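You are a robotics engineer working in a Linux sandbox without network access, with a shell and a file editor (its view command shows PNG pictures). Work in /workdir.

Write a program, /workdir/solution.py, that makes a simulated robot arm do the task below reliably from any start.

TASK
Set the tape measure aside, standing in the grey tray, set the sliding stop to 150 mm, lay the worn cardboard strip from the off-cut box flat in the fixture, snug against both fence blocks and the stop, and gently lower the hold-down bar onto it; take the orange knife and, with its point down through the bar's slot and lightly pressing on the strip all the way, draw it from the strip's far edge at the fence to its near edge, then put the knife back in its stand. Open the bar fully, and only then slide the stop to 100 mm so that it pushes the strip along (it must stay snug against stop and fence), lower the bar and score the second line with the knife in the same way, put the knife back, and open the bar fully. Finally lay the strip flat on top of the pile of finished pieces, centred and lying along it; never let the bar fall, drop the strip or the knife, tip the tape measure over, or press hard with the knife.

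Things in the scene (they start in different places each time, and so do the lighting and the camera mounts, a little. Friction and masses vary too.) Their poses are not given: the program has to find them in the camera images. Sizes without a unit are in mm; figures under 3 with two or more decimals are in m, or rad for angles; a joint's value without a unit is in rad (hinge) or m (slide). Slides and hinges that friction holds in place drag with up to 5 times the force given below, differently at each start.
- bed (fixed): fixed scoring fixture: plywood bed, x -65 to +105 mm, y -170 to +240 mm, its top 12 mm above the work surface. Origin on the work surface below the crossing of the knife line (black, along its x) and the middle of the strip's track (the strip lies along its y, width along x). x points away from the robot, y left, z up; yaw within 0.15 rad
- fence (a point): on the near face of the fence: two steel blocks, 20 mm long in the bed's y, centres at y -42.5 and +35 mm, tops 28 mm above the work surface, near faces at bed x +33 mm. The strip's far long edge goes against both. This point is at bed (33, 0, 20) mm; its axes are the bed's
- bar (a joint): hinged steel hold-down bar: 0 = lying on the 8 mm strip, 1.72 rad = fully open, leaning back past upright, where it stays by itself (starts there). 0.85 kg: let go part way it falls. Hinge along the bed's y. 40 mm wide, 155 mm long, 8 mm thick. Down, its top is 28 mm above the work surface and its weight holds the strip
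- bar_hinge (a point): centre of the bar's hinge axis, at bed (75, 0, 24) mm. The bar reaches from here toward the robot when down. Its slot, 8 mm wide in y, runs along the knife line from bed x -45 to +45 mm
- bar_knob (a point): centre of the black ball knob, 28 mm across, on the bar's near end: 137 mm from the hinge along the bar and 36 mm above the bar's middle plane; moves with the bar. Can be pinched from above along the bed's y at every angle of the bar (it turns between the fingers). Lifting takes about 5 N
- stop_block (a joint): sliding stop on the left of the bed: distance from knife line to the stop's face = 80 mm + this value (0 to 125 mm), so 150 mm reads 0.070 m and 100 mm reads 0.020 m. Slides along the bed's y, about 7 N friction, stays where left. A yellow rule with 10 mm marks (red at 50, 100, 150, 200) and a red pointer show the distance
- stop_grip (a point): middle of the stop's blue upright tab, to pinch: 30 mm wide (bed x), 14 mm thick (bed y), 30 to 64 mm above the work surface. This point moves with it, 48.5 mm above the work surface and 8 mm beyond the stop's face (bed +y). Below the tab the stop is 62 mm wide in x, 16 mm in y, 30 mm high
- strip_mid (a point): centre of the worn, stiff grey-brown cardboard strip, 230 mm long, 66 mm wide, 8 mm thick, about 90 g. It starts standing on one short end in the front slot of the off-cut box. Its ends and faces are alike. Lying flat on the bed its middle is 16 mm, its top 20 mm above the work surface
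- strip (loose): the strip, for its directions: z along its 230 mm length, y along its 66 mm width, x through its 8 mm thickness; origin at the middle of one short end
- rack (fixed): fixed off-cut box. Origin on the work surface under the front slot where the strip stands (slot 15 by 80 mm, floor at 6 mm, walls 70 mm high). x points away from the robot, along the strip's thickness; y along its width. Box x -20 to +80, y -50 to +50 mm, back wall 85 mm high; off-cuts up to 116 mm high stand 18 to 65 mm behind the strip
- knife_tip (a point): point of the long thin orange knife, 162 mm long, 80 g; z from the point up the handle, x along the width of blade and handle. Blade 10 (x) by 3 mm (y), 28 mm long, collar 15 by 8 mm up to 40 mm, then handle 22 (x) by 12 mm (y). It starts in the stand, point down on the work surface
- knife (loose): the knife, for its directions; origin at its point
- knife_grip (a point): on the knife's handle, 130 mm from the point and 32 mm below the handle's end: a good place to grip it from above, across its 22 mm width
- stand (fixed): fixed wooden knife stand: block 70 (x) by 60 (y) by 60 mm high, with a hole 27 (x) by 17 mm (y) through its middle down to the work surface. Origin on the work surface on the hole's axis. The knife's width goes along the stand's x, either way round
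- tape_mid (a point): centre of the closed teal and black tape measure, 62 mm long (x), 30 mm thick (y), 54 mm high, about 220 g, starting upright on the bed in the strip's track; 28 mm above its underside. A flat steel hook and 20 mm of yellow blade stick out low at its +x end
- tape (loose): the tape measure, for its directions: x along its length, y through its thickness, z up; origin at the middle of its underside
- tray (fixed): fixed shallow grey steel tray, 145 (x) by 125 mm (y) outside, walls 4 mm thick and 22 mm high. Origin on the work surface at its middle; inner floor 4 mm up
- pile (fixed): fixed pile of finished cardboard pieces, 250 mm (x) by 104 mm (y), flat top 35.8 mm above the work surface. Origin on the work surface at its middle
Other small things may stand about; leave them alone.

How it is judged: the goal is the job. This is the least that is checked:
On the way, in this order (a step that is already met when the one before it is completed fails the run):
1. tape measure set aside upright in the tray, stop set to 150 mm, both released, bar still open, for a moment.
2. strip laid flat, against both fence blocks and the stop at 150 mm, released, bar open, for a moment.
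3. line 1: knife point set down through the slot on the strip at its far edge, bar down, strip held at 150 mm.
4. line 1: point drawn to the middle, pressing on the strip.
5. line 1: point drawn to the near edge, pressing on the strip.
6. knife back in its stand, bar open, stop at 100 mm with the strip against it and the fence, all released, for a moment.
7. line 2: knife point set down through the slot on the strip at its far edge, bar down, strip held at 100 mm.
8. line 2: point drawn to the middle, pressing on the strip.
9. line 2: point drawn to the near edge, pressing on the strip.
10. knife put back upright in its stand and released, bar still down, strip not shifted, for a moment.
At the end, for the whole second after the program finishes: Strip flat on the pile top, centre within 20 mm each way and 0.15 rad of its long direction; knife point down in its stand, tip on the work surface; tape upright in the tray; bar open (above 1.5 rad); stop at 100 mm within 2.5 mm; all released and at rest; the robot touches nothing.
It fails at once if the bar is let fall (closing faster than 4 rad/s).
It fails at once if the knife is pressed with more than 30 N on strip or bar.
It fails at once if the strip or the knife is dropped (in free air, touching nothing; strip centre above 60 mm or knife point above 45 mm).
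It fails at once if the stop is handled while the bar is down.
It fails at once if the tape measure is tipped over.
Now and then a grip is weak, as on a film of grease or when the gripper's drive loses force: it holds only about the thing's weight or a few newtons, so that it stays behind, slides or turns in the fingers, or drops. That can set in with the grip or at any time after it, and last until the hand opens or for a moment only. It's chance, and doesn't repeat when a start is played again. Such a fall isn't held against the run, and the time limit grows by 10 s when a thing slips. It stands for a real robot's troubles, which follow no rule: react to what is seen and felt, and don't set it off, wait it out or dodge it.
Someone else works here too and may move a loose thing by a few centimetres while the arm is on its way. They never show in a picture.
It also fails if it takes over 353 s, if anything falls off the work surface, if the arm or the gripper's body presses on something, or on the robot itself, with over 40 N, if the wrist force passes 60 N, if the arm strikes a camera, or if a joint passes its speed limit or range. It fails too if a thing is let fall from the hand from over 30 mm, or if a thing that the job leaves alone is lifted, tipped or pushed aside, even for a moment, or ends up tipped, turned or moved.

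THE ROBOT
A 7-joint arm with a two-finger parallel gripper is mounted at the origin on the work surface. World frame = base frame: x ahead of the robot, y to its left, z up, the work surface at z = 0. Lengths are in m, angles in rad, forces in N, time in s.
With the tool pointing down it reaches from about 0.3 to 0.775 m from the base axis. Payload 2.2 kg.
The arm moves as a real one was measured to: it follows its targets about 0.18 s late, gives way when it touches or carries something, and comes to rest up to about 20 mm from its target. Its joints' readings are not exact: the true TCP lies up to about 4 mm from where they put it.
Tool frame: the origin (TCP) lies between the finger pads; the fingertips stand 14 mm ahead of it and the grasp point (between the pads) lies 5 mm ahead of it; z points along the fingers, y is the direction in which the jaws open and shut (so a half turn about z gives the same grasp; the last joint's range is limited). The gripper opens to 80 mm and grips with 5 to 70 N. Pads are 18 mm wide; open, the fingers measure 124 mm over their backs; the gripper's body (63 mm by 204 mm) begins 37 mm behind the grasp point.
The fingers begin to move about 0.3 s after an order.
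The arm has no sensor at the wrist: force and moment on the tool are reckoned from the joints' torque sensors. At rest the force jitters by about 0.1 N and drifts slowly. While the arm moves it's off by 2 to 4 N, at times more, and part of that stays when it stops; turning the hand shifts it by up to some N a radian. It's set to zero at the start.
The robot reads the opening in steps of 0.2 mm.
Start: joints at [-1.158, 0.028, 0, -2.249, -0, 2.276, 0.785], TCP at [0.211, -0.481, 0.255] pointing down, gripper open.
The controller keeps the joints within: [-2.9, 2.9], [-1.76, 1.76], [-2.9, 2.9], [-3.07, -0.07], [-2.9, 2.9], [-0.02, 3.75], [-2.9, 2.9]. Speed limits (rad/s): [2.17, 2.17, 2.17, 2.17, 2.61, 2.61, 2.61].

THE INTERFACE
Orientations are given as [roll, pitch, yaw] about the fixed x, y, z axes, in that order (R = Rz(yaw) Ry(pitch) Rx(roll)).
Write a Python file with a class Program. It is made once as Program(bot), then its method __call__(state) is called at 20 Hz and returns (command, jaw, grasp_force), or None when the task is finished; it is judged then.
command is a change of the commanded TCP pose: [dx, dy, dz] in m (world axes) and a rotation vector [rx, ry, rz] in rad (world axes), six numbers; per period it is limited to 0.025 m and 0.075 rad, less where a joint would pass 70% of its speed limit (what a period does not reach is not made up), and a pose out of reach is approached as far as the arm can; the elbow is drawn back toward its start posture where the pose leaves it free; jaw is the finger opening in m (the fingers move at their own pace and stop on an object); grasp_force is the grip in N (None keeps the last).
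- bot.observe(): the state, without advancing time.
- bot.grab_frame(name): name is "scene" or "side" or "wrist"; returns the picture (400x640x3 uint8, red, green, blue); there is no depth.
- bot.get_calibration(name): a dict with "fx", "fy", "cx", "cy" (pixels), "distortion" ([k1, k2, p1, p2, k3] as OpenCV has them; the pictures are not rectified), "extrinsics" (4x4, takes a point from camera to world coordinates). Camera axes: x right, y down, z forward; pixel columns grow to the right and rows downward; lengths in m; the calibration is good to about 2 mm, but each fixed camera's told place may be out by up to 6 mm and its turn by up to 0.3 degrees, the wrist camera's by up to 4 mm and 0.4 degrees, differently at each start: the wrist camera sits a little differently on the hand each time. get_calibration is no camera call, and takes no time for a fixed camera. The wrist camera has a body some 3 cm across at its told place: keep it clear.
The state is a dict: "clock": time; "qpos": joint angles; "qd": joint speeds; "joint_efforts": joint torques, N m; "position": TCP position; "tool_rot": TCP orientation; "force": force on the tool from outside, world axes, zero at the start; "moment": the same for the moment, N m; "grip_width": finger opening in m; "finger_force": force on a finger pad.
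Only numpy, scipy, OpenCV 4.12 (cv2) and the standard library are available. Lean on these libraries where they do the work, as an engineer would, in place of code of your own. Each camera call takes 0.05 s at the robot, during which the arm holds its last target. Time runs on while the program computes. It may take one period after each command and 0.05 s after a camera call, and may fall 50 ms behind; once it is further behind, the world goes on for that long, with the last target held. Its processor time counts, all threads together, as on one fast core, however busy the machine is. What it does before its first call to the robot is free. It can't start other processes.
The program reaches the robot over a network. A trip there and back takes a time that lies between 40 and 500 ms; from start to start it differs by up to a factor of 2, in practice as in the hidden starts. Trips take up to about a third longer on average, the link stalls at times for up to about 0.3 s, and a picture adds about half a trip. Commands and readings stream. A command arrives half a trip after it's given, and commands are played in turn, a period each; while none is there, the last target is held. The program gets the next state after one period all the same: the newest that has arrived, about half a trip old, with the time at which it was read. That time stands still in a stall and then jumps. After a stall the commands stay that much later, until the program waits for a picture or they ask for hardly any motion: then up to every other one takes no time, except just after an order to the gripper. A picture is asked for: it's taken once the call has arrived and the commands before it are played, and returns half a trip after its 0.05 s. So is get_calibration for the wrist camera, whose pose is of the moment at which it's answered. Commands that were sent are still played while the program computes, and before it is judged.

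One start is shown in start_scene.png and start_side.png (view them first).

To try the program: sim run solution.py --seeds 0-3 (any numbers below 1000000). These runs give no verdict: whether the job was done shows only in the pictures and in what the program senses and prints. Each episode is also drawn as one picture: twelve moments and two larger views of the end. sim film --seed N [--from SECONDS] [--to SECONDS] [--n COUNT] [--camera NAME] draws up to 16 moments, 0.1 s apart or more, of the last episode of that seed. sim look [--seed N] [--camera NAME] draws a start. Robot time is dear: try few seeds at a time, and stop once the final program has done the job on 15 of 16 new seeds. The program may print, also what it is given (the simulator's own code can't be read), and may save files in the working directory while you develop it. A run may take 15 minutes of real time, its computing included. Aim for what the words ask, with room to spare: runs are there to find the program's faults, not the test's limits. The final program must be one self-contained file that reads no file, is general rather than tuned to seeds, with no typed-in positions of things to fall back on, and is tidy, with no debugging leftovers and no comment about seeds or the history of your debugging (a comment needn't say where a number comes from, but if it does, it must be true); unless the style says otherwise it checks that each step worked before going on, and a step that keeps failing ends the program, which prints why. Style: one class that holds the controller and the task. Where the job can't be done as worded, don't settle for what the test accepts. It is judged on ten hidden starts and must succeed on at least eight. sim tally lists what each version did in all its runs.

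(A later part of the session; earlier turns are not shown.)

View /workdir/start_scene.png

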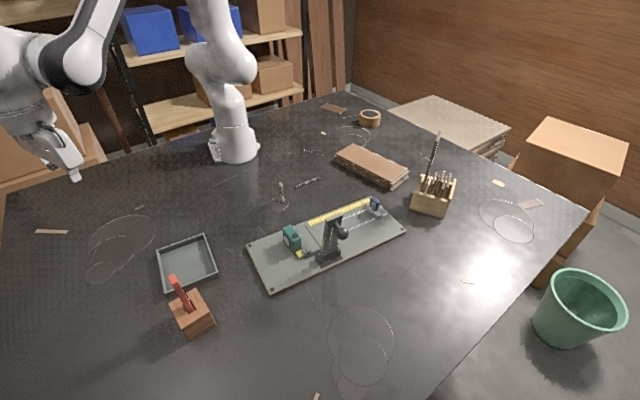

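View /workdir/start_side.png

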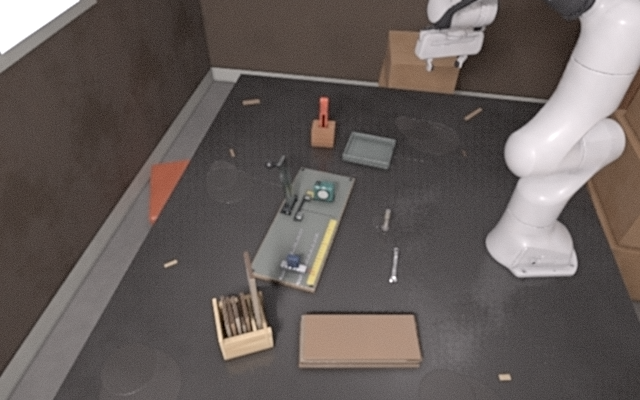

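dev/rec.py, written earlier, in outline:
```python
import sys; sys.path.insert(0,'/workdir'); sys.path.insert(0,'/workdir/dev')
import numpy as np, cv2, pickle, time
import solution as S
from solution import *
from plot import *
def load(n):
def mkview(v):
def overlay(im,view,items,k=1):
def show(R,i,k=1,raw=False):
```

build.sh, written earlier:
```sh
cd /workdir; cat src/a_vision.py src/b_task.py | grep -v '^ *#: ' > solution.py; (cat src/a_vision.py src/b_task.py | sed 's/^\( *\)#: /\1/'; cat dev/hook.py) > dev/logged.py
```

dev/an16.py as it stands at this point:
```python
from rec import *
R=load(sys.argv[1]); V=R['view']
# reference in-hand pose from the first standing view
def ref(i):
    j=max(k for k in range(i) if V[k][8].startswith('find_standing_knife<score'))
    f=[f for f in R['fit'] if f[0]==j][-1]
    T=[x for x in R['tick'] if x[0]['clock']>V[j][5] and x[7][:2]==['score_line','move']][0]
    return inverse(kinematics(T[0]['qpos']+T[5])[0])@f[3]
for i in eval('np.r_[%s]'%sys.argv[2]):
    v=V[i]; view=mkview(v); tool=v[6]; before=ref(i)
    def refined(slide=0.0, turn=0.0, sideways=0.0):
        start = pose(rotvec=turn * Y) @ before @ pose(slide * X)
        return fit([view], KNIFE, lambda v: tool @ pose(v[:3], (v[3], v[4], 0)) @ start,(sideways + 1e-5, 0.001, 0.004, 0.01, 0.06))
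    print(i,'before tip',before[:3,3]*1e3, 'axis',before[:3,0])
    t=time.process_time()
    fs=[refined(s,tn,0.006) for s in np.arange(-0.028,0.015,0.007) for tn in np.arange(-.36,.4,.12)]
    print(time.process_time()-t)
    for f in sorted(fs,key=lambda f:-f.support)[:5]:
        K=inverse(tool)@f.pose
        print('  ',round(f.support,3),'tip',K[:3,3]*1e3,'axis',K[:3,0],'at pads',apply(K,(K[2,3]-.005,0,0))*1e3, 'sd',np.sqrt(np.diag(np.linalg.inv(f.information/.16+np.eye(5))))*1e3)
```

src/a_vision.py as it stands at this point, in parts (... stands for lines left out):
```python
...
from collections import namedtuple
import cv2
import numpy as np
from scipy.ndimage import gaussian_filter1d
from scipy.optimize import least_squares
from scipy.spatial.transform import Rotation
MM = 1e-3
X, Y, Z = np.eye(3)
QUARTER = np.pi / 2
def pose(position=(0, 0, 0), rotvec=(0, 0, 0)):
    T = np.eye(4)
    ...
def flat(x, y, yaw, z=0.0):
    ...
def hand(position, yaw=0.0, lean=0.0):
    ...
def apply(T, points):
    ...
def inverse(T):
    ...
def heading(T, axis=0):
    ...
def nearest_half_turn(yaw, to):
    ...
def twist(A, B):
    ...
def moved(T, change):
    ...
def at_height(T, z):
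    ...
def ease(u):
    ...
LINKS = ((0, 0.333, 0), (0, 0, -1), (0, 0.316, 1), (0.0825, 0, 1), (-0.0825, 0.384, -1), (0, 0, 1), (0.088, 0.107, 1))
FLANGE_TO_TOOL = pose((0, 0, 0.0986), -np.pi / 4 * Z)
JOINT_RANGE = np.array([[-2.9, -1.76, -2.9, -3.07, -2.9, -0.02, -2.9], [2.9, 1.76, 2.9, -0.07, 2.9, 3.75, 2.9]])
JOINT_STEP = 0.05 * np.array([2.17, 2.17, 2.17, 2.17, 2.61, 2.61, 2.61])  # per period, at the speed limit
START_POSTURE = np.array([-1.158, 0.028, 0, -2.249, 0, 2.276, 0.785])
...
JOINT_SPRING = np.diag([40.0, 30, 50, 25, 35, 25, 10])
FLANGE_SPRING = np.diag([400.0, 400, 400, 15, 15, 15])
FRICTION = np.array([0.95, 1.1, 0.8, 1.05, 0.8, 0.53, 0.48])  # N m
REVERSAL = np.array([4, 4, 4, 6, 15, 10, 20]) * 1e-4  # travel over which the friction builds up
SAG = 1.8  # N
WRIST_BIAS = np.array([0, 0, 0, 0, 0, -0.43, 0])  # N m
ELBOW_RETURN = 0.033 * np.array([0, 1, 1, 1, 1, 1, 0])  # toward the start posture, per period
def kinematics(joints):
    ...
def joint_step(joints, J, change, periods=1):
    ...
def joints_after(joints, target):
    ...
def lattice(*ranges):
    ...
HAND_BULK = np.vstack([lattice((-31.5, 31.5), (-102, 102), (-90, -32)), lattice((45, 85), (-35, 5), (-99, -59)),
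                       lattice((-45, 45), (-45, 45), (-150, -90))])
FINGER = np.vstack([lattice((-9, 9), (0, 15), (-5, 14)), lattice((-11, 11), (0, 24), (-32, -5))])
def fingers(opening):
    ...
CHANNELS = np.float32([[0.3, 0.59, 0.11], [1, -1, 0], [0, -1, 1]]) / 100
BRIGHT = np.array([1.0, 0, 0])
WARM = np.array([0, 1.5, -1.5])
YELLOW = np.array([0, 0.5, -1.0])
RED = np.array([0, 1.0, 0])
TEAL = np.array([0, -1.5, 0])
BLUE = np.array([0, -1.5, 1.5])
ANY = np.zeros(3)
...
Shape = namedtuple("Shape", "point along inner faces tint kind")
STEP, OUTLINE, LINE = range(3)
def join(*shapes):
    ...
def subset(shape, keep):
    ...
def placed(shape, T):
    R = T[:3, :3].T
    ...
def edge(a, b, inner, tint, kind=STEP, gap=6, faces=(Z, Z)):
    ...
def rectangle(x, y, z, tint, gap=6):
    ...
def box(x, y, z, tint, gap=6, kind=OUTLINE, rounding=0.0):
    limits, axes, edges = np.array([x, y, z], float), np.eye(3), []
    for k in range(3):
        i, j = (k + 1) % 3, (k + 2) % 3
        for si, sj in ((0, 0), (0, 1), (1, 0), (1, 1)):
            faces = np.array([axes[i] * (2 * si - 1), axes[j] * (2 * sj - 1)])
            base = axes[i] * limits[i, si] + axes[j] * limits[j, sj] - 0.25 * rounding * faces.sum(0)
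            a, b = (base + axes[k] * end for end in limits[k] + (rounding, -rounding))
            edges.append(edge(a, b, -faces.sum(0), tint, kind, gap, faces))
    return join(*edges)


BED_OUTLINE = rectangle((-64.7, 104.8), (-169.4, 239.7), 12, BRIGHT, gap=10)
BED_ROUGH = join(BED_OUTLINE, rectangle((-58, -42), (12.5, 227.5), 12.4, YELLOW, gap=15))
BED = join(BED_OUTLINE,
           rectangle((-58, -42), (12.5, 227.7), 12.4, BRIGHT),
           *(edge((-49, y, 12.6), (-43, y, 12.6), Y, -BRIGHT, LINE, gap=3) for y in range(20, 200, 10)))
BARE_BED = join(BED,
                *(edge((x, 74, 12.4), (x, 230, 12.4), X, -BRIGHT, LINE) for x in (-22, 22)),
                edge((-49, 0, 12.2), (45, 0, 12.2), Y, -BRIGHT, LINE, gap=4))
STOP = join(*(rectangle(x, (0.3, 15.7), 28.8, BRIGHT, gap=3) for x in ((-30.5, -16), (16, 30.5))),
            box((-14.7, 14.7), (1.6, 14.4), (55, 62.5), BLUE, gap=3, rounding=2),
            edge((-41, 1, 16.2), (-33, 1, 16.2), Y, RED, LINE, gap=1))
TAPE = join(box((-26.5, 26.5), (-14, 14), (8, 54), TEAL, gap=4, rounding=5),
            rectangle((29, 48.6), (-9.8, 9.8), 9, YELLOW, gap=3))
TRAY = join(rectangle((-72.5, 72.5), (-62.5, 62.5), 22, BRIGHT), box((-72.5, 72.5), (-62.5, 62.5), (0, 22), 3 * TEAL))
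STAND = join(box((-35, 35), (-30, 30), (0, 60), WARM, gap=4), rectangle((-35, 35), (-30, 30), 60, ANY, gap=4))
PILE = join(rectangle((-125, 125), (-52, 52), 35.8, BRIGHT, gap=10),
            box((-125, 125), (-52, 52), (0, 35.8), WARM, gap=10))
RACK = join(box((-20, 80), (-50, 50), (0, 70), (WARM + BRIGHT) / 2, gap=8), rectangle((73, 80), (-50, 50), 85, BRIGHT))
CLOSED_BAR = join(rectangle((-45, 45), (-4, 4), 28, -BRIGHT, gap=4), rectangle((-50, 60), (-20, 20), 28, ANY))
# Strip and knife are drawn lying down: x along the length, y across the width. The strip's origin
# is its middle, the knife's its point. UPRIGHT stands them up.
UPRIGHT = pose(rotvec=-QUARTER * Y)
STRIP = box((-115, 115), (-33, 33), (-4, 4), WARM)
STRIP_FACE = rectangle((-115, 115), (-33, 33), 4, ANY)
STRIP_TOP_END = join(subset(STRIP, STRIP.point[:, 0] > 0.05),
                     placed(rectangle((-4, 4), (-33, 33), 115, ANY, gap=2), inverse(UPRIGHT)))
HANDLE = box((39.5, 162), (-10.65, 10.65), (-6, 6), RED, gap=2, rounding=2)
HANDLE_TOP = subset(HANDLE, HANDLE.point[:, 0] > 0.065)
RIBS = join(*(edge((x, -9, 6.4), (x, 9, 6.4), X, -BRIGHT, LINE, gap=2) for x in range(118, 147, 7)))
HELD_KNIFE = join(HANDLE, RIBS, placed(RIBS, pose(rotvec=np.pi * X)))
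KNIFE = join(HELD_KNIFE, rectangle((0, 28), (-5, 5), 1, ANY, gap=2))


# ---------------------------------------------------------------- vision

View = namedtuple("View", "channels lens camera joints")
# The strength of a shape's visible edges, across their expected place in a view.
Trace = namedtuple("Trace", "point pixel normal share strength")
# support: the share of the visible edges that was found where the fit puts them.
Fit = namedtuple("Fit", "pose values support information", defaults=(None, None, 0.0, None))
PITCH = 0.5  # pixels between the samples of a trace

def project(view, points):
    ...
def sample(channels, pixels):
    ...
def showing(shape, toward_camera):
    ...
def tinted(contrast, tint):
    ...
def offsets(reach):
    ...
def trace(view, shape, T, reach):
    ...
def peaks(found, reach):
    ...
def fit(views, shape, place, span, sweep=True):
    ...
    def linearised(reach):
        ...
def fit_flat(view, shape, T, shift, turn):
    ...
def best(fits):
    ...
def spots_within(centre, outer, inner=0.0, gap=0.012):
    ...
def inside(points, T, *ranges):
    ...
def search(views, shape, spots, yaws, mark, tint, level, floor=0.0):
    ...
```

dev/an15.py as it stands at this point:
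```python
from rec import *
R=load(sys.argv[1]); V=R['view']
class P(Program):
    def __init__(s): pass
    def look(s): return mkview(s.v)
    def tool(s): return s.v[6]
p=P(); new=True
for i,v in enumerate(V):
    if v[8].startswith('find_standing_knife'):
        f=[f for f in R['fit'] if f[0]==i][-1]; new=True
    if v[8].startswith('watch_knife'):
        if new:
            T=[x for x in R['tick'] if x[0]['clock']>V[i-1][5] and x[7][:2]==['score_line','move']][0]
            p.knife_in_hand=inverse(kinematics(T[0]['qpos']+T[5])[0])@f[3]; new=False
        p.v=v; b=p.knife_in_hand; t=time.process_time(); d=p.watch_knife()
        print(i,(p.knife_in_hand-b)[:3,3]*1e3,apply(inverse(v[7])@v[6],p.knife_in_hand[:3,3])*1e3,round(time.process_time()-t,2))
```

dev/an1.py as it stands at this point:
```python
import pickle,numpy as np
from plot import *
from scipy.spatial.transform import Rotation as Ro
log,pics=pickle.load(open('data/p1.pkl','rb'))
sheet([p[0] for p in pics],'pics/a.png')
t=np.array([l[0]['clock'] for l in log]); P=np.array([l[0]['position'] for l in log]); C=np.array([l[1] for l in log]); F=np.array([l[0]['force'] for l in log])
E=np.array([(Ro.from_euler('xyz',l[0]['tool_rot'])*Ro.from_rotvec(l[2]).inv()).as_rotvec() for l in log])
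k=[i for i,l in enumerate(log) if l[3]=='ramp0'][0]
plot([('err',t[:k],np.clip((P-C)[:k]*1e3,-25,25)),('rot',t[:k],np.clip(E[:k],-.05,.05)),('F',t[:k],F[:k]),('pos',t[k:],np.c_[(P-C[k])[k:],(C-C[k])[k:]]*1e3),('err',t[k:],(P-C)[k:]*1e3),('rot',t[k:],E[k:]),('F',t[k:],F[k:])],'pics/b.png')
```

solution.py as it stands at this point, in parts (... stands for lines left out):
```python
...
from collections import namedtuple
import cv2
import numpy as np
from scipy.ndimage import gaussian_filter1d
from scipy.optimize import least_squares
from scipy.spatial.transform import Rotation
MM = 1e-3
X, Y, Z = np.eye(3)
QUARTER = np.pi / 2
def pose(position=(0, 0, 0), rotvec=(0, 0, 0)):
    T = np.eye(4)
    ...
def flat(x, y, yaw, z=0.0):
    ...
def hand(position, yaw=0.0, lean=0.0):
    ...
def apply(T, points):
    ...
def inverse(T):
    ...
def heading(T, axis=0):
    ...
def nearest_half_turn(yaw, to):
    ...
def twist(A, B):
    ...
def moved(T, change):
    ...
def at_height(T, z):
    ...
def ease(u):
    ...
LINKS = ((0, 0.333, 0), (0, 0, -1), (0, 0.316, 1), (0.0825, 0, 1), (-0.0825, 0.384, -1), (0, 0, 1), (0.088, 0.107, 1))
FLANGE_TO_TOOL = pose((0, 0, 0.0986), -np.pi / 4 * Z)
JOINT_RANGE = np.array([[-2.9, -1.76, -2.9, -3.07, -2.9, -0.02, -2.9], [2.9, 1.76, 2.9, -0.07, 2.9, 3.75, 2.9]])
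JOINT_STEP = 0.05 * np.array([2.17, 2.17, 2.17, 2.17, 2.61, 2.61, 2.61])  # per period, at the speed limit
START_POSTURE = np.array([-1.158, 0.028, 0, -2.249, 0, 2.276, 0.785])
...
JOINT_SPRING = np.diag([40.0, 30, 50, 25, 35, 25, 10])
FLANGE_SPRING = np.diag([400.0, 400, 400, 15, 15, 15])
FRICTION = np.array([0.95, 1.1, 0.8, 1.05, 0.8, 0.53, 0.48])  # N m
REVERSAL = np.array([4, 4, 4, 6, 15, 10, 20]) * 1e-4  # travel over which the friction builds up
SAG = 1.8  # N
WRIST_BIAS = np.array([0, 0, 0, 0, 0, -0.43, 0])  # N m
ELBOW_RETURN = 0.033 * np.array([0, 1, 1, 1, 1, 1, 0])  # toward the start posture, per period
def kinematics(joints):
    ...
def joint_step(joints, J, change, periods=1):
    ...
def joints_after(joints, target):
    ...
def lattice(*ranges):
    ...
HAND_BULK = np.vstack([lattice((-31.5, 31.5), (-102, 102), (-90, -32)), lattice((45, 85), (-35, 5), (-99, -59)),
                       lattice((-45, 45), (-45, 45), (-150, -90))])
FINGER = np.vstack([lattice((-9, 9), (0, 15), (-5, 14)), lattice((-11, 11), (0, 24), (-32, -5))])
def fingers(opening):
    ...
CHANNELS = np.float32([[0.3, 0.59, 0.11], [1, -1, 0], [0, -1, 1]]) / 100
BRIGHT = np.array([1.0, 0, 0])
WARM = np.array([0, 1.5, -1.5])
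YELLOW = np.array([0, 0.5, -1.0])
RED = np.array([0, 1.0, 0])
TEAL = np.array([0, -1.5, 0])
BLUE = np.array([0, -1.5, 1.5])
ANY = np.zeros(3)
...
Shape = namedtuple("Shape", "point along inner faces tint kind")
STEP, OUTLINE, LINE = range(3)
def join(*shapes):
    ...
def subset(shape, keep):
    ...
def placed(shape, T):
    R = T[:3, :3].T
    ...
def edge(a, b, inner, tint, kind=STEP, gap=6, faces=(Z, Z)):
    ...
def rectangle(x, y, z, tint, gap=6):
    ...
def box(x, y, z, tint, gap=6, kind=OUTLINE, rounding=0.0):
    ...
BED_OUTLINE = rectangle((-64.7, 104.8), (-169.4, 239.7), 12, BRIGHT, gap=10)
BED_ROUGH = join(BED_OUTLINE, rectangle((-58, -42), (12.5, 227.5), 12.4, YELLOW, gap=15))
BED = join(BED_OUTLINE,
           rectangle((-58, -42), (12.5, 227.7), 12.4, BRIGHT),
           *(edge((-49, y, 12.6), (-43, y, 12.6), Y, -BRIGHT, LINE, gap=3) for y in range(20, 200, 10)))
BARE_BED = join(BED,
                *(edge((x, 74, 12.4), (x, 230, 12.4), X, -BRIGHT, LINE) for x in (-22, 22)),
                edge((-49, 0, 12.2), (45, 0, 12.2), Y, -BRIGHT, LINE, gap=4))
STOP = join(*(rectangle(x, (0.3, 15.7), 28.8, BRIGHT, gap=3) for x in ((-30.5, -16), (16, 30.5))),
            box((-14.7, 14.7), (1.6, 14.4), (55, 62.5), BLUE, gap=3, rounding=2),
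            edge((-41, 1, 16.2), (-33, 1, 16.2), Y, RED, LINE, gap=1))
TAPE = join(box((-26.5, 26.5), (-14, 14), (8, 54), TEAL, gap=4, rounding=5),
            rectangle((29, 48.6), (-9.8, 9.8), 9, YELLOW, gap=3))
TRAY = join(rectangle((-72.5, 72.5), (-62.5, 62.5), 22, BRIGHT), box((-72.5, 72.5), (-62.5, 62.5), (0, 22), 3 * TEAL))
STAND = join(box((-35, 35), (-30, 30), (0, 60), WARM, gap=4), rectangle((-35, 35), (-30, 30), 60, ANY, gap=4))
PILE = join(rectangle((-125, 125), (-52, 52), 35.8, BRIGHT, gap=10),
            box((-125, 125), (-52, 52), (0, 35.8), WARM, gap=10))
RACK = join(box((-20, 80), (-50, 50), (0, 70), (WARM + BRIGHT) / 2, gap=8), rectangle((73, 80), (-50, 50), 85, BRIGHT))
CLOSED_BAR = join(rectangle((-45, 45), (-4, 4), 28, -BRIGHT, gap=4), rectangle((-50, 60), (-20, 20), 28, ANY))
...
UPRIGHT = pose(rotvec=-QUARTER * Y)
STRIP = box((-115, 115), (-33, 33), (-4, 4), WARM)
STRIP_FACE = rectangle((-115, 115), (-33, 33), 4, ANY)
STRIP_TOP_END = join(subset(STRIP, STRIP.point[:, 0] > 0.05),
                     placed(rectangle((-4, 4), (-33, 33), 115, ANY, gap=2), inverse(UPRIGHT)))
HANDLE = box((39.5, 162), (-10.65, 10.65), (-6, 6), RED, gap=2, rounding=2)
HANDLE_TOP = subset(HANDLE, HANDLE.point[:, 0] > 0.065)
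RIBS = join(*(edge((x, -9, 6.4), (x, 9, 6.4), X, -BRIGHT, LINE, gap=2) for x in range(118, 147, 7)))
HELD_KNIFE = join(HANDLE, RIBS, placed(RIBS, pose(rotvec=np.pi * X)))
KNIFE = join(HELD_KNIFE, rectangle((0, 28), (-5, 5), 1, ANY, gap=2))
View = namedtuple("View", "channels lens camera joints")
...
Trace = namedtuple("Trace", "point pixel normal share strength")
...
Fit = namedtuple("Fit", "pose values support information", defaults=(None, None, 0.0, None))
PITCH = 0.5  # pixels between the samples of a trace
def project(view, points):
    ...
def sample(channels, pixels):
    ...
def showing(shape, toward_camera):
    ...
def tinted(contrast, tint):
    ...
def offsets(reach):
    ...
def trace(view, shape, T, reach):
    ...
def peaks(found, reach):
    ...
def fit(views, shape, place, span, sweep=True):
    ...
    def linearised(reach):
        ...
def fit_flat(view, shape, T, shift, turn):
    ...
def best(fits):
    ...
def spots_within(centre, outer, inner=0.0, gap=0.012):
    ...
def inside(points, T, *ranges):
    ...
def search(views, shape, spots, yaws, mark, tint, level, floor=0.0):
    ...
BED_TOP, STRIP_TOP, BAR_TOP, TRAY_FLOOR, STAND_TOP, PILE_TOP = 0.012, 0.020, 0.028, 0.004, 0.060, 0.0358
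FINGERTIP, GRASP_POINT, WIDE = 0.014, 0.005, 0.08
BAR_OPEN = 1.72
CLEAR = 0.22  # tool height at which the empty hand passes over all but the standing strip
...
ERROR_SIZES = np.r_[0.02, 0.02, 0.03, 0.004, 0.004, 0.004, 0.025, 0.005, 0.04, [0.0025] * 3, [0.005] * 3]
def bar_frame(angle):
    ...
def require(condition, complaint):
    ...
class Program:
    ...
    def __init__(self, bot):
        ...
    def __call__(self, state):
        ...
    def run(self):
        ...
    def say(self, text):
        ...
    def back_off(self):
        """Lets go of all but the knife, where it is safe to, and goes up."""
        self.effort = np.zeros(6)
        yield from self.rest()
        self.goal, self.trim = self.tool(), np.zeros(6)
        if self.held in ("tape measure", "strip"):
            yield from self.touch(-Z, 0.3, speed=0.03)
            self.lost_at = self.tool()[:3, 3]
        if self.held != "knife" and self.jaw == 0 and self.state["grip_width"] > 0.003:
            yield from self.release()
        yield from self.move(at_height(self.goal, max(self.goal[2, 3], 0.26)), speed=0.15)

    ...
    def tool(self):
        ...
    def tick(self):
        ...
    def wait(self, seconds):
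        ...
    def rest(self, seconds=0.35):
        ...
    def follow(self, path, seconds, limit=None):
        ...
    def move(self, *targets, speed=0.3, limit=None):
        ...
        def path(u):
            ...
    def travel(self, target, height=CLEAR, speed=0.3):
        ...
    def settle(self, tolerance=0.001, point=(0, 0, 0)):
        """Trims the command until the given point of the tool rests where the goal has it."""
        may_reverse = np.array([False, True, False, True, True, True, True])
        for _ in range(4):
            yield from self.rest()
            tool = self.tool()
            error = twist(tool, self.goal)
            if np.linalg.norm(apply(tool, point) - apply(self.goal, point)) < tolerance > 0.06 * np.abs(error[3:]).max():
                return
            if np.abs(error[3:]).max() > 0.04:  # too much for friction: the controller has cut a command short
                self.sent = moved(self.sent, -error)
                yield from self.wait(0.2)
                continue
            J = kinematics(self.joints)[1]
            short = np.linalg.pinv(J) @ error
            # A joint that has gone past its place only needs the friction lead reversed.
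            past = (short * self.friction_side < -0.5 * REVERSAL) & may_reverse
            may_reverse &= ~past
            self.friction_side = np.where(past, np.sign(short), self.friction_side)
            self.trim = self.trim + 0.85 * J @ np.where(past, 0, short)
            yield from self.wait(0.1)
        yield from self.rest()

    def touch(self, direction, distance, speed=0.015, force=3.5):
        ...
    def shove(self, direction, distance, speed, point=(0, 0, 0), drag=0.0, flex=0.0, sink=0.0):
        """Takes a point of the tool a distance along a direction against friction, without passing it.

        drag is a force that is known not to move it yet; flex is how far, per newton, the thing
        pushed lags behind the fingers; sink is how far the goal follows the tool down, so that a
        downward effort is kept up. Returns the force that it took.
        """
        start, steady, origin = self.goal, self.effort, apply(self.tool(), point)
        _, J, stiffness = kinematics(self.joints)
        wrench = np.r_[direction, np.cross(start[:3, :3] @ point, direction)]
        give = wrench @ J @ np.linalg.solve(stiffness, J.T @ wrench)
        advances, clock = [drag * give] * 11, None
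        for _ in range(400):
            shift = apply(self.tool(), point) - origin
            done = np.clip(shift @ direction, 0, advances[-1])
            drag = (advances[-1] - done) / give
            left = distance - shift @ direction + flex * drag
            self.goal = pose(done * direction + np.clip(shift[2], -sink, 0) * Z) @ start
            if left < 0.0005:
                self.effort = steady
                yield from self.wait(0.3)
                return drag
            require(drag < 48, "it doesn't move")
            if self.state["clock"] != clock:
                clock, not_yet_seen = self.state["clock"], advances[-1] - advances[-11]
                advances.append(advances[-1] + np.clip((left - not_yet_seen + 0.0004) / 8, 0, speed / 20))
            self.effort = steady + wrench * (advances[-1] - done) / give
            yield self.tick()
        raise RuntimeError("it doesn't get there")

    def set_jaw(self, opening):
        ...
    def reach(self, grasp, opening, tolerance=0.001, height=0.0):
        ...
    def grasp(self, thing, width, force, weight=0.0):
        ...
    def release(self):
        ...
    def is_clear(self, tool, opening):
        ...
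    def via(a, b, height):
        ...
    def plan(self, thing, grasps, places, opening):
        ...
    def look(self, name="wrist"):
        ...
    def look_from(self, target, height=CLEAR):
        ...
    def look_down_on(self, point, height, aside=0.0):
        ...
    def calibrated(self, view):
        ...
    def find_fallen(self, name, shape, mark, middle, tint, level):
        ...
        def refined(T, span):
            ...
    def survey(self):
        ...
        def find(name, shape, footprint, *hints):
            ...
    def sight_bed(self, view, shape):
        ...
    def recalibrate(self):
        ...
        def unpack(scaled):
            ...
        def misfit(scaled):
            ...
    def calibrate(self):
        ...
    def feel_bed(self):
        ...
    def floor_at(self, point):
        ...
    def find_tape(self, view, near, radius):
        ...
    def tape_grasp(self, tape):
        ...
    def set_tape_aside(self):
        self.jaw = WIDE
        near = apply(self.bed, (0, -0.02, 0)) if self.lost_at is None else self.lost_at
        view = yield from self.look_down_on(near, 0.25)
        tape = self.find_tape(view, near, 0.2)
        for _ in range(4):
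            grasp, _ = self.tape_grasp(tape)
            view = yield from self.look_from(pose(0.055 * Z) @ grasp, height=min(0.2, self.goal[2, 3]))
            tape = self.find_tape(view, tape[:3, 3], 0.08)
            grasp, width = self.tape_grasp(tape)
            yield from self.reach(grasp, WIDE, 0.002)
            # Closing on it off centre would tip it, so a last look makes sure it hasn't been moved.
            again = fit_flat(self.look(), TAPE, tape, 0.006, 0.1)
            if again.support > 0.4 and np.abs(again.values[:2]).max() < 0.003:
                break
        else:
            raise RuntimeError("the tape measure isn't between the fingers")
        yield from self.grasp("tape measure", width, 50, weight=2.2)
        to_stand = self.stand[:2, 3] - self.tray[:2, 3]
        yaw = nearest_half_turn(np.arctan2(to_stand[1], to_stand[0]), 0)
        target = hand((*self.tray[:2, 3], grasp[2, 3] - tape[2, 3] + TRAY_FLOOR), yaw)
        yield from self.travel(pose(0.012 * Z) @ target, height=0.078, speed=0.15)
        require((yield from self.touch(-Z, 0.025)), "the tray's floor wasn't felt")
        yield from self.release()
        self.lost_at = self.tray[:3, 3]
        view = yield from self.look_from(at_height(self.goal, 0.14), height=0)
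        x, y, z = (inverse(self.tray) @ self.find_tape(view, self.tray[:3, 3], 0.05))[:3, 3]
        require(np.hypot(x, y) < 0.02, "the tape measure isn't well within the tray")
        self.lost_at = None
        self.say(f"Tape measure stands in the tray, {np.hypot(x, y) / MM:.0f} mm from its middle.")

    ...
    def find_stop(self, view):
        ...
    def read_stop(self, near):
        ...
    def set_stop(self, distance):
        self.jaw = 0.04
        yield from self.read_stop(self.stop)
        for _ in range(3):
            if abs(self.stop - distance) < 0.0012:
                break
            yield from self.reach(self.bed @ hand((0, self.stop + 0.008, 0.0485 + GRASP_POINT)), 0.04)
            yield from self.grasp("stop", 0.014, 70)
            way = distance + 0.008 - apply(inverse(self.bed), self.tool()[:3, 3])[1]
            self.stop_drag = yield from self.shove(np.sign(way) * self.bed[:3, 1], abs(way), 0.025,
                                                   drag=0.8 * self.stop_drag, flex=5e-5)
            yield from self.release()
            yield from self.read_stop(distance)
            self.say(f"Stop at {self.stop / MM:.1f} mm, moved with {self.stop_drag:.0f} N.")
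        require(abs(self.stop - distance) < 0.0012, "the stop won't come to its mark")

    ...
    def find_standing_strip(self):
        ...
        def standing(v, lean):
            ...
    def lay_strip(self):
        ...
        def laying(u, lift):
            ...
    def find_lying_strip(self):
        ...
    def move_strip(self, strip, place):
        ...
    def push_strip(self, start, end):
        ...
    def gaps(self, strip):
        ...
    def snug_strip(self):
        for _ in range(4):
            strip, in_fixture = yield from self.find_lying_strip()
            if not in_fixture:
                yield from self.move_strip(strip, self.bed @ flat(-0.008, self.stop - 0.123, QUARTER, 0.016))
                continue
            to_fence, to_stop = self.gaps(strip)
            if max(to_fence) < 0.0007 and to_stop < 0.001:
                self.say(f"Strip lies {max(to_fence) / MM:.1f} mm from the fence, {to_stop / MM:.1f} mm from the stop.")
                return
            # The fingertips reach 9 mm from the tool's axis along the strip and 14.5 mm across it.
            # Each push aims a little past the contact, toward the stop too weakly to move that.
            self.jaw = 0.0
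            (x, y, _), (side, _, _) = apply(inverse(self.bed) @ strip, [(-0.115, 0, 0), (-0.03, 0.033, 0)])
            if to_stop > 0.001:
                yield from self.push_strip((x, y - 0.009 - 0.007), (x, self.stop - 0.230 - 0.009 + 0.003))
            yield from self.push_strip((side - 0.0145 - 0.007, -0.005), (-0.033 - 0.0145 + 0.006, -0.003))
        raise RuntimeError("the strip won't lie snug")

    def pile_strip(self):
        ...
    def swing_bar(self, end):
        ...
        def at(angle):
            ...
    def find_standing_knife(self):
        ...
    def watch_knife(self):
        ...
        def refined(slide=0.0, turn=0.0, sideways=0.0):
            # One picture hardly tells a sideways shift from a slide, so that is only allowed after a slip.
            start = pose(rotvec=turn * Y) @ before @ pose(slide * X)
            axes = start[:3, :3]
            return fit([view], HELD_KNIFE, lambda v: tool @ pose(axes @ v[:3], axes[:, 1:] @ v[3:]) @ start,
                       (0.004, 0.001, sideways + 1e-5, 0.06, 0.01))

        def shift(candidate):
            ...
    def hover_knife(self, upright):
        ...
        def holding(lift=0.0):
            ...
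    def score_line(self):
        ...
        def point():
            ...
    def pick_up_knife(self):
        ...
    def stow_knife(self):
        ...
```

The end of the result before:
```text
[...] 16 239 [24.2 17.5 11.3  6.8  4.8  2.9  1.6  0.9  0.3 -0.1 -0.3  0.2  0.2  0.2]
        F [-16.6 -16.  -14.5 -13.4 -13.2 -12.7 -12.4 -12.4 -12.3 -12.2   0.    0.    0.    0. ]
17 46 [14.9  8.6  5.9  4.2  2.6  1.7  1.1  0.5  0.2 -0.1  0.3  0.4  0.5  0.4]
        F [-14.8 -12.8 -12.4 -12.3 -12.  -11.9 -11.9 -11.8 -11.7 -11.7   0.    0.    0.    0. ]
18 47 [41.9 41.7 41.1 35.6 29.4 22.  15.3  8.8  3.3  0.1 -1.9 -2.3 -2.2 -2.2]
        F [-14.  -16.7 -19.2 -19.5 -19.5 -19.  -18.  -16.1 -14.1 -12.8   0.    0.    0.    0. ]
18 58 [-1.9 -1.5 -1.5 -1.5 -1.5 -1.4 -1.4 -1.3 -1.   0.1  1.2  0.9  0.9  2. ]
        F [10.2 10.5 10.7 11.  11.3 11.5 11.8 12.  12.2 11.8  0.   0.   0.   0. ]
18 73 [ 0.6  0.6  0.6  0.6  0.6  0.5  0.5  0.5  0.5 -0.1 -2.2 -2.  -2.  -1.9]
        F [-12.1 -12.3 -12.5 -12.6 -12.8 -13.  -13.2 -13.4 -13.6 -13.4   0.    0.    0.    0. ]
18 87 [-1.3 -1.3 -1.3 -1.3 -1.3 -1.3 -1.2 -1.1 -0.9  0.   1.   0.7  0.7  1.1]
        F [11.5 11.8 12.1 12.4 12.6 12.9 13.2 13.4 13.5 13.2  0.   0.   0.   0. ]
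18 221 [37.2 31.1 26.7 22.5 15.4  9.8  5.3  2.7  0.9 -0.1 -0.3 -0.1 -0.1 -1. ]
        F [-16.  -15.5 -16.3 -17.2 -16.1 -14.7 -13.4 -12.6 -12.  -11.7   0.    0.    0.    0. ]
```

```bash
cd /workdir && python3 - <<'E'
p='src/b_task.py'; s=open(p).read()
old=s[s.index("            # A joint that has gone past"):s.index("            self.friction_side = np.where(past")]
new='''            short[np.abs(short) < REVERSAL] = 0
            # A joint that has gone past its place may only need the friction lead reversed. That and
            # trimming take turns.
            beyond = short * self.friction_side < 0
            past = beyond & may_reverse
            may_reverse ^= beyond
'''
s=s.replace(old,new)
s=s.replace("[drag * give] * 11, None","[drag * give] * 14, None").replace("advances[-1] - advances[-11]","advances[-1] - advances[-14]")
old=s[s.index("            way = distance + 0.008"):s.index("            yield from self.release()\n            yield from self.read_stop(distance)")]
new='''            # It jerks as it starts to slide, so a short way gets a run-up.
            for mark in (distance + 0.01, distance) if abs(self.stop - distance) < 0.006 else (distance,):
                way = mark + 0.008 - apply(inverse(self.bed), self.tool()[:3, 3])[1]
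                self.stop_drag = yield from self.shove(np.sign(way) * self.bed[:3, 1], abs(way), 0.025,
                                                       drag=0.8 * self.stop_drag, flex=5e-5)
                yield from self.rest(0.1)
'''
s=s.replace(old,new)
s=s.replace("if max(to_fence) < 0.0007 and to_stop < 0.001:","if max(to_fence) < 0.0007 and to_stop < 0.0015:")
s=s.replace("abs(self.stop - distance) < 0.0012","abs(self.stop - distance) < 0.0014")
s=s.replace("return fit([view], HELD_KNIFE,","return fit([view], KNIFE,")
open(p,'w').write(s)
p='src/a_vision.py'; s=open(p).read()
old=s[s.index("HANDLE = box("):s.index("\n\n# ---------------------------------------------------------------- vision")]
new='''HANDLE = box((39.5, 162), (-10.65, 10.65), (-6, 6), RED, gap=2, rounding=2)
HANDLE_TOP = subset(HANDLE, HANDLE.point[:, 0] > 0.065)
RIBS = join(*(edge((x, -9, 6.4), (x, 9, 6.4), X, -BRIGHT, LINE, gap=4) for x in range(118, 147, 7)))
# The long sides are thinned out, since it's the edges across that tell how far the knife has slid.
KNIFE = join(subset(HANDLE, (HANDLE.along[:, 0] == 0) | (np.arange(len(HANDLE.kind)) % 3 == 0)),
             RIBS, placed(RIBS, pose(rotvec=np.pi * X)), rectangle((0, 28), (-5, 5), 0, ANY, gap=3))
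'''
s=s.replace(old,new); open(p,'w').write(s)
E
sh dev/build.sh; cat > dev/an15.py <<'E'
from rec import *
ims=[]
for n in sys.argv[1:]:
  R=load(n); V=R['view']; print('RUN',n)
  class P(Program):
    def __init__(s): pass
    def look(s): return mkview(s.v)
    def tool(s): return s.v[6]
  p=P(); new=True
  for i,v in enumerate(V):
    if v[8].startswith('find_standing_knife'):
        K=[f for f in R['fit'] if f[0]==i][-1][3]; new=True
    if v[8].startswith('look_down_on<find_fallen'):
        fs=[f for f in R['fit'] if f[0]==i][-2:]
        if fs: K=max(fs,key=lambda f:f[5])[3]; K=K@pose(rotvec=-np.arctan2(K[2,1],K[2,2])*X); new=True
    if v[8].startswith('watch_knife'):
        if new:
            T=[b for a,b in zip(R['tick'],R['tick'][1:]) if V[i-1][5]<b[0]['clock']<v[5] and 'grasp' in a[7] and 'grasp' not in b[7]][-1]
            p.knife_in_hand=inverse(kinematics(T[0]['qpos']+T[5])[0])@K
        p.v=v; b=p.knife_in_hand; t=time.process_time()
        try: d=p.watch_knife()
        except RuntimeError as e: print(e); d=1
        t=time.process_time()-t
        tr=trace(mkview(v),KNIFE,v[6]@p.knife_in_hand,1); o,w=peaks(tr,1)
        print(i,'new' if new else '   ',(p.knife_in_hand-b)[:3,3]*1e3,apply(inverse(v[7])@v[6],p.knife_in_hand[:3,3])*1e3,'sup %.2f'%np.average((w>.25)&(abs(o)<1.5),weights=tr.share),round(t,2))
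        if new or d>.002: ims.append(overlay(v[1],mkview(v),[(None,KNIFE,v[6]@p.knife_in_hand)],2)[:,580:900])
        new=False
sheet(ims[:12],'pics/a.png',6)
E
python3 dev/an15.py 13 14 16 17 18
```

View /workdir/pics/a.png

```text
RUN 13
17 new [ 0.297  0.945 -0.436] [ 32.192   0.928 104.641] sup 0.87 0.01
18     [ 0.041  0.198 -0.009] [32.836 -0.65  32.494] sup 0.89 0.01
19     [ 0.015 -0.669 -0.079] [33.442 -0.93  20.323] sup 0.82 0.01
20     [ 0.246  0.109 -0.315] [-32.018  -0.135  20.509] sup 0.92 0.01
21     [-0.199 -0.389  0.595] [-153.713 -314.748  101.269] sup 0.94 0.01
22     [0.024 0.117 0.003] [-153.721 -315.83    69.193] sup 0.87 0.01
28 new [-0.32   0.523 -0.145] [ 31.864   0.389 104.339] sup 0.83 0.01
29     [ 0.018 -0.458 -0.001] [31.962 -0.05  34.723] sup 0.85 0.01
30     [ 0.219 -0.639 -0.056] [32.159 -0.105 20.047] sup 0.85 0.01
31     [-0.325  0.16  -0.011] [-32.961   0.028  19.847] sup 0.82 0.01
32     [ 0.539 -0.158 -0.188] [-153.465 -314.325  101.388] sup 0.96 0.01
33     [0.034 0.059 0.014] [-153.75  -316.06    66.892] sup 0.87 0.01
RUN 14
27 new [ 0.297  0.666 -0.971] [ 31.049   0.783 105.504] sup 0.96 0.01
28     [-0.019 -0.091 -0.022] [32.036  0.245 33.885] sup 0.98 0.01
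29     [-0.021 -0.374 -0.008] [32.874  0.24  20.223] sup 0.95 0.01
30     [ 0.009  0.561 -0.058] [-32.038   0.271  20.075] sup 0.98 0.01
31     [-0.489 -0.543 30.953] [  37.05  -336.528   73.177] sup 0.87 1.35
32     [ 0.016 -0.091  0.063] [  37.263 -338.7     58.369] sup 0.88 0.03
33     [-0.073 -0.078  0.004] [  34.871 -334.428   92.486] sup 0.85 0.03
34     [0.041 0.014 0.005] [  36.475 -339.178   58.045] sup 0.85 0.03
35     [-0.065 -0.046  0.012] [  37.201 -336.945   93.575] sup 0.85 0.03
36     [ 0.075  0.036 -0.011] [  36.594 -339.108   57.913] sup 0.87 0.03
37     [-0.078  0.013  0.018] [  36.383 -336.574   93.136] sup 0.85 0.01
38     [ 0.103 -0.006 -0.026] [  36.521 -338.692   57.872] sup 0.87 0.01
RUN 16
23 new [-1.233 -0.169  1.222] [  26.275 -324.381  105.328] sup 0.85 0.02
24     [-0.031 -0.102  0.112] [  28.346 -329.281   62.858] sup 0.81 0.03
25     [-0.011  0.021  0.027] [  27.388 -329.541  100.103] sup 0.78 0.03
26     [ 0.012 -0.082 -0.063] [  27.616 -329.373   63.092] sup 0.80 0.02
27     [-0.005  0.085  0.028] [  30.085 -326.434  100.251] sup 0.80 0.02
28     [-0.002 -0.086  0.015] [  29.301 -326.314   62.866] sup 0.80 0.03
31 new [-6.22   1.176 -2.015] [ 29.163 -12.897 106.807] sup 0.98 0.02
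32     [-0.021  0.235 -0.025] [31.765  0.552 33.987] sup 0.96 0.03
33     [ 0.064 -0.123  0.01 ] [32.576 -0.758 22.051] sup 0.96 0.03
34     [ 0.109  0.214 -0.064] [-33.076  -0.77   21.879] sup 0.98 0.03
35     [ 0.305 -0.059  0.611] [  25.845 -328.689  103.535] sup 0.94 0.03
36     [-1.491  0.157 -0.11 ] [  26.712 -322.718   67.938] sup 0.98 0.03
43 new [2.769 0.026 1.093] [ 28.389  -4.3   103.067] sup 0.85 0.03
44     [-0.021  0.407 -0.038] [31.493 -0.268 33.798] sup 0.85 0.03
45     [ 0.32   0.113 -0.074] [32.223 -1.662 18.472] sup 0.90 0.02
46     [ 0.002  0.434 -0.043] [-33.136  -1.106  18.305] sup 0.90 0.01
47     [ 0.037 -0.121  0.792] [  25.8   -327.706  104.058] sup 0.90 0.01
48     [-0.267  0.077  0.004] [  26.532 -320.846   67.709] sup 0.90 0.01
49     [ 0.258 -0.272 -0.002] [  27.505 -328.378  102.933] sup 0.90 0.01
50     [-0.226  0.228 -0.002] [  26.225 -320.333   68.117] sup 0.90 0.01
RUN 17
17 new [ 0.257 -0.032 -0.637] [ 30.463   0.698 104.916] sup 0.98 0.01
18     [ 0.039 -0.073  0.004] [31.899  0.084 34.565] sup 0.98 0.01
19     [ 0.106 -0.319 -0.023] [32.258 -0.019 19.928] sup 0.98 0.01
20     [-0.295  0.189 -0.012] [-33.072  -1.093  19.757] sup 0.98 0.01
27 new [-12.461  -1.049   4.496] [ -10.223 -375.939  109.693] sup 0.92 1.46
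28     [ 0.358 -0.053 -0.363] [  -4.666 -365.894   74.801] sup 0.90 0.03
29     [-0.094  0.025  0.114] [  -5.234 -368.629   74.972] sup 0.94 0.03
30     [ 0.477 -0.197 -0.44 ] [  -5.336 -367.49   111.416] sup 0.93 0.03
31     [ 0.218  0.025 -0.204] [  -4.749 -367.003   74.663] sup 0.93 0.03
RUN 18
21 new [ 0.353 -0.459 -0.064] [ 30.953   0.885 104.331] sup 0.98 0.01
22     [-0.02  -0.04  -0.014] [31.762 -0.001 34.436] sup 0.98 0.01
23     [-0.03  -0.311 -0.027] [33.371  0.001 19.75 ] sup 0.98 0.01
24     [ 0.12   0.226 -0.011] [-32.883   0.173  19.68 ] sup 0.98 0.01
28 new [ 0.927 -0.797 -1.842] [ -80.629 -325.521  114.171] sup 0.89 0.01
29     [ 0.337  0.094 -0.699] [ -79.05  -326.964   66.596] sup 0.96 0.01
30     [-0.182  0.038  0.275] [ -79.466 -329.436   66.353] sup 0.98 0.01
38 new [-1.225  0.601 -0.961] [ 32.006  -0.836 105.169] sup 1.00 0.01
39     [-0.006  0.001 -0.031] [31.148 -0.063 34.023] sup 1.00 0.01
40     [-0.061 -0.249 -0.024] [32.353 -0.158 20.632] sup 1.00 0.01
41     [ 0.105  0.204 -0.013] [-32.89   -0.064  20.514] sup 0.98 0.01
42     [-0.6   -0.277  0.117] [ -79.715 -326.683  104.056] sup 0.98 0.01
43     [0.175 0.049 0.027] [ -79.282 -327.66    68.464] sup 0.98 0.01
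```

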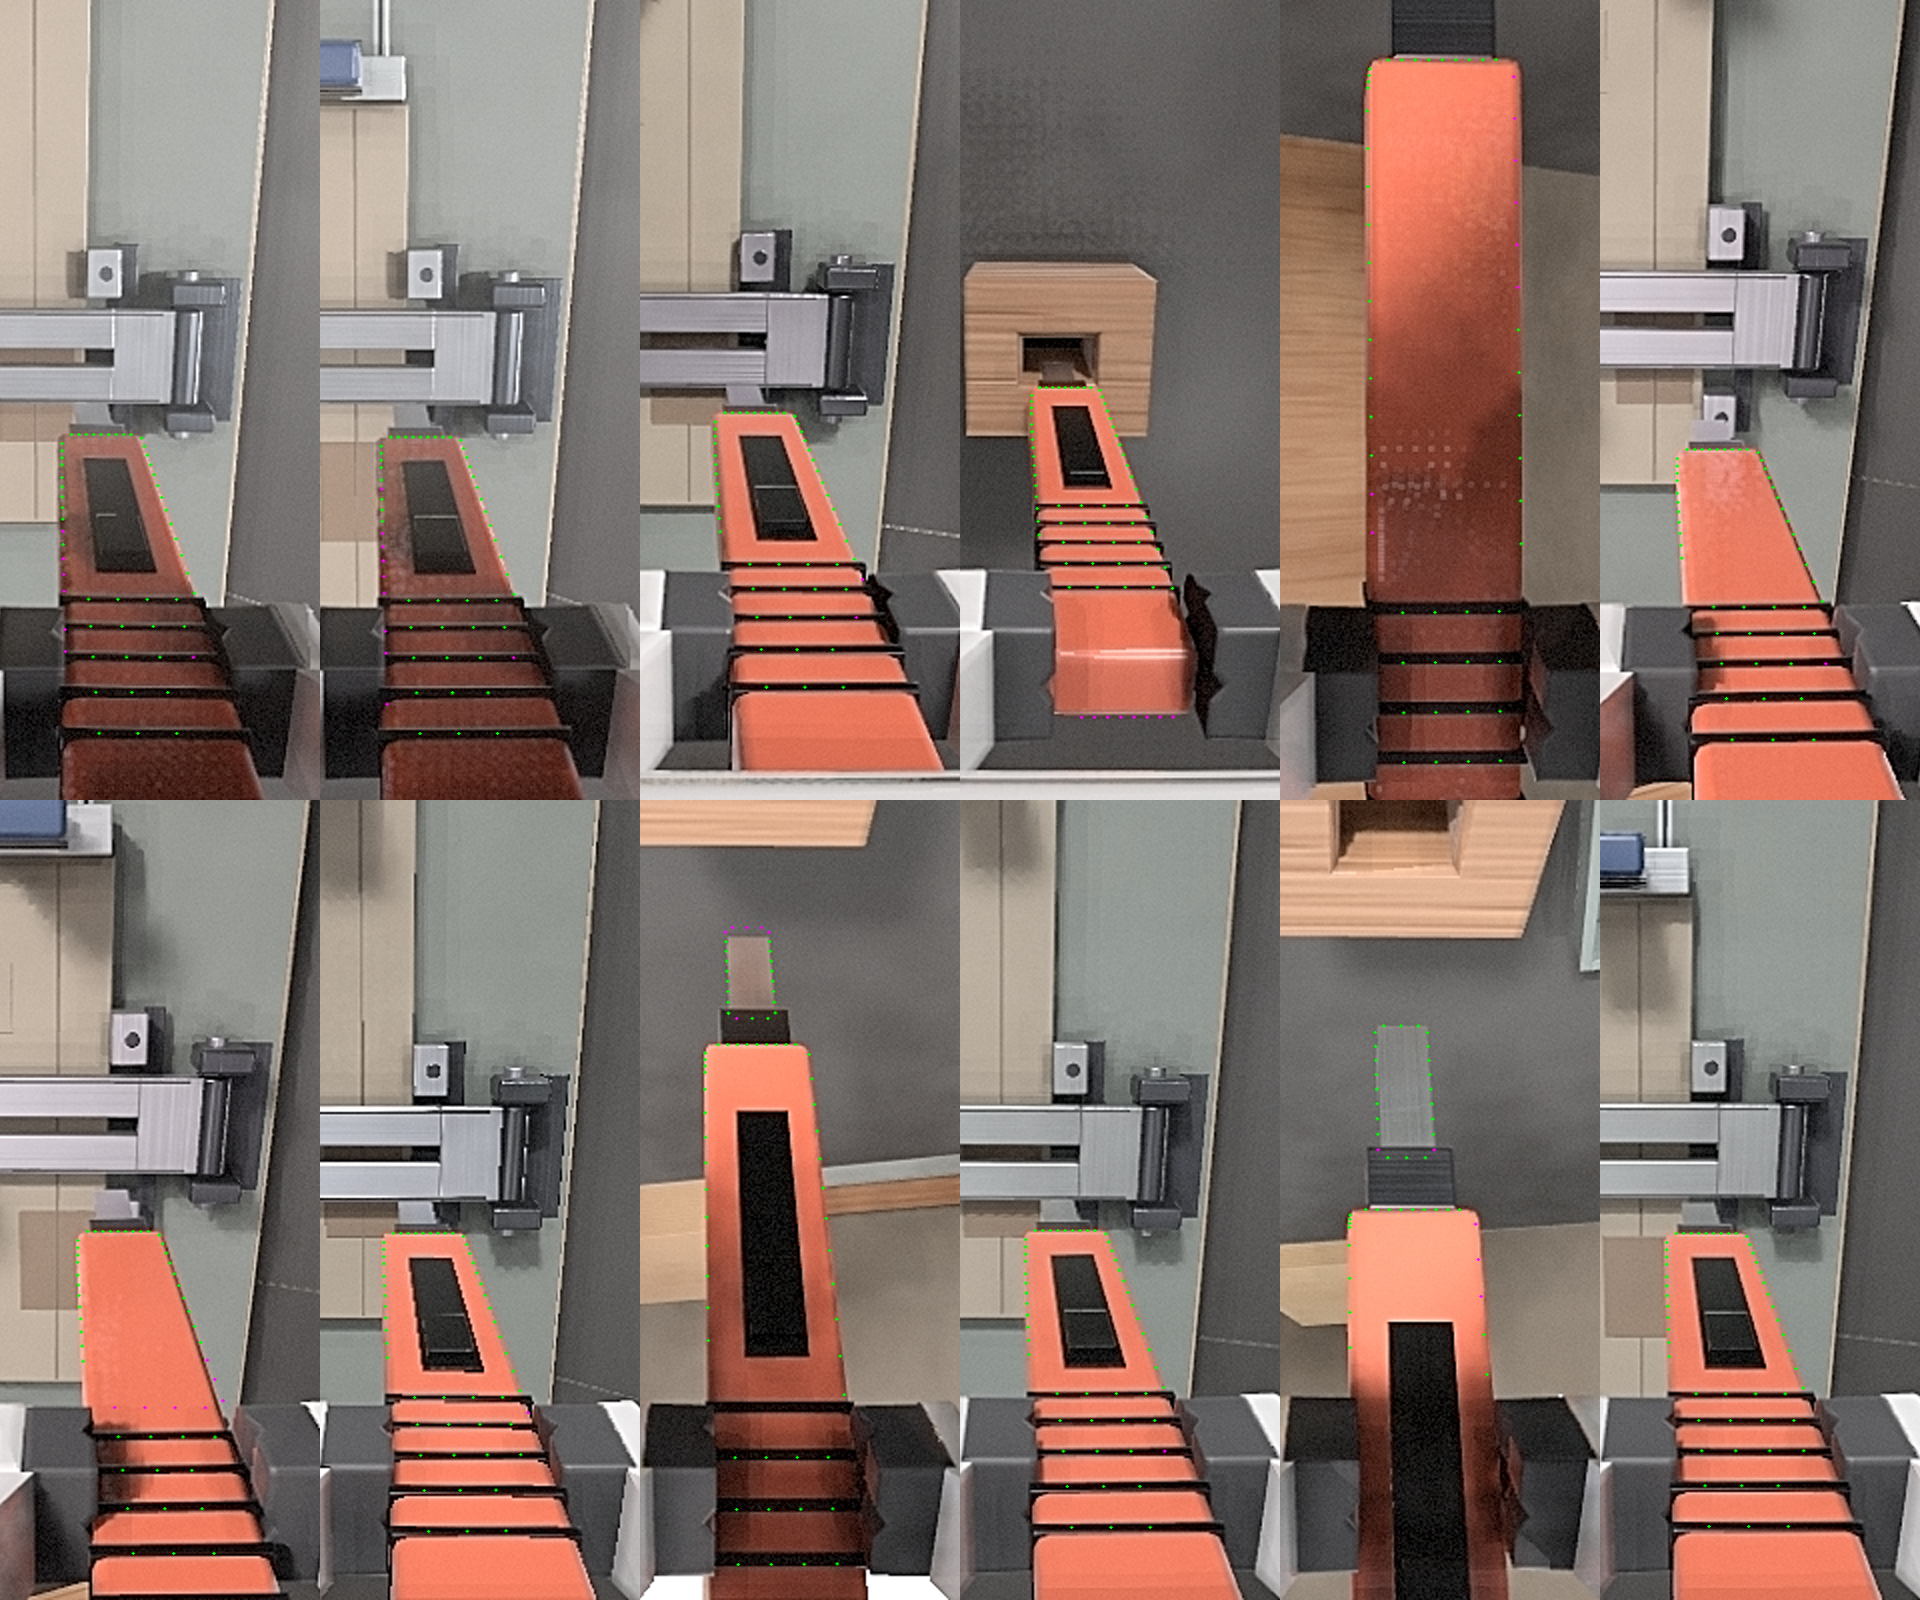

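```bash
cd /workdir && cat > dev/an23.py <<'E'
from rec import *
for n in sys.argv[1:]:
    R=load(n); V=R['view']; out=[]
    for i,v in enumerate(V):
        fs=[f for f in R['fit'] if f[0]==i and len(f[2][0])==len(TAPE.kind)]
        if fs and v[5]<30: out.append('%.0f:(%.0f %.0f %.2f)'%(v[5],*(inverse(v[7])@fs[-1][3])[:2,3]*1e3,heading(fs[-1][3])))
    print(n,*out)
E
python3 dev/an23.py $(seq 1 18); python3 - <<'E'
import sys; sys.path.insert(0,'/workdir/dev')
from rec import *
ims=[]
for n in range(5,19):
    R=load(n); V=R['view']; v=V[6]; T=[f for f in R['fit'] if f[0]==7 and len(f[2][0])==len(TAPE.kind)][-1][3]
    f=fit_flat(mkview(v),TAPE,T,.004,.05); print(n,v[8],round(v[5]),f.values*1e3,round(f.support,2))
E
```

```text
1 15:(-0 -96 0.49) 16:(-1 -95 0.48) 19:(-2 -95 0.47) 26:(-120 -304 -0.25)
2 15:(-1 -95 0.49) 17:(-1 -95 0.47) 20:(-1 -96 0.47) 28:(-119 -304 -0.26)
3 15:(-1 -95 0.49) 17:(-1 -95 0.48) 19:(-2 -96 0.48) 28:(-117 -305 -0.27)
4
5 15:(-1 -95 0.49) 17:(-1 -95 0.48) 19:(-2 -95 0.48) 28:(-118 -304 -0.26)
6
7 16:(0 -91 -0.60) 19:(-0 -93 -0.57) 21:(0 -92 -0.61) 29:(64 -331 -0.31)
8 15:(-10 -85 -0.47) 18:(-10 -86 -0.48) 20:(-10 -86 -0.48) 27:(-93 -303 -0.26)
9 17:(-6 -88 0.01) 20:(-7 -87 -0.02) 22:(-7 -87 -0.01)
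10 18:(-6 -42 0.35) 21:(-7 -41 0.34) 23:(-8 -40 0.31)
11 19:(9 -68 -0.26) 21:(8 -66 -0.29) 23:(8 -66 -0.30)
12 18:(-10 -92 -0.69) 20:(-11 -92 -0.72) 22:(-11 -92 -0.72)
13 17:(-6 -88 0.01) 20:(-7 -87 -0.02) 22:(-7 -87 -0.01)
14 18:(-10 -92 -0.70) 20:(-10 -91 -0.72) 22:(-11 -92 -0.71) 28:(-21 -111 -0.70)
15 19:(9 -68 -0.26) 21:(8 -66 -0.29) 23:(8 -66 -0.29)
16 19:(9 -68 -0.26) 21:(8 -66 -0.29) 23:(8 -66 -0.30) 29:(7 -72 -0.29)
17 18:(7 -92 -0.09) 20:(6 -90 -0.12) 22:(6 -90 -0.12)
18 18:(-6 -42 0.35) 21:(-6 -42 0.33) 23:(-7 -41 0.31)
5 set_tape_aside<run 15 [ 0.551 -0.353 12.48 ] 0.78
Traceback (most recent call last):
  File "<stdin>", line 5, in <module>
IndexError: list index out of range
```

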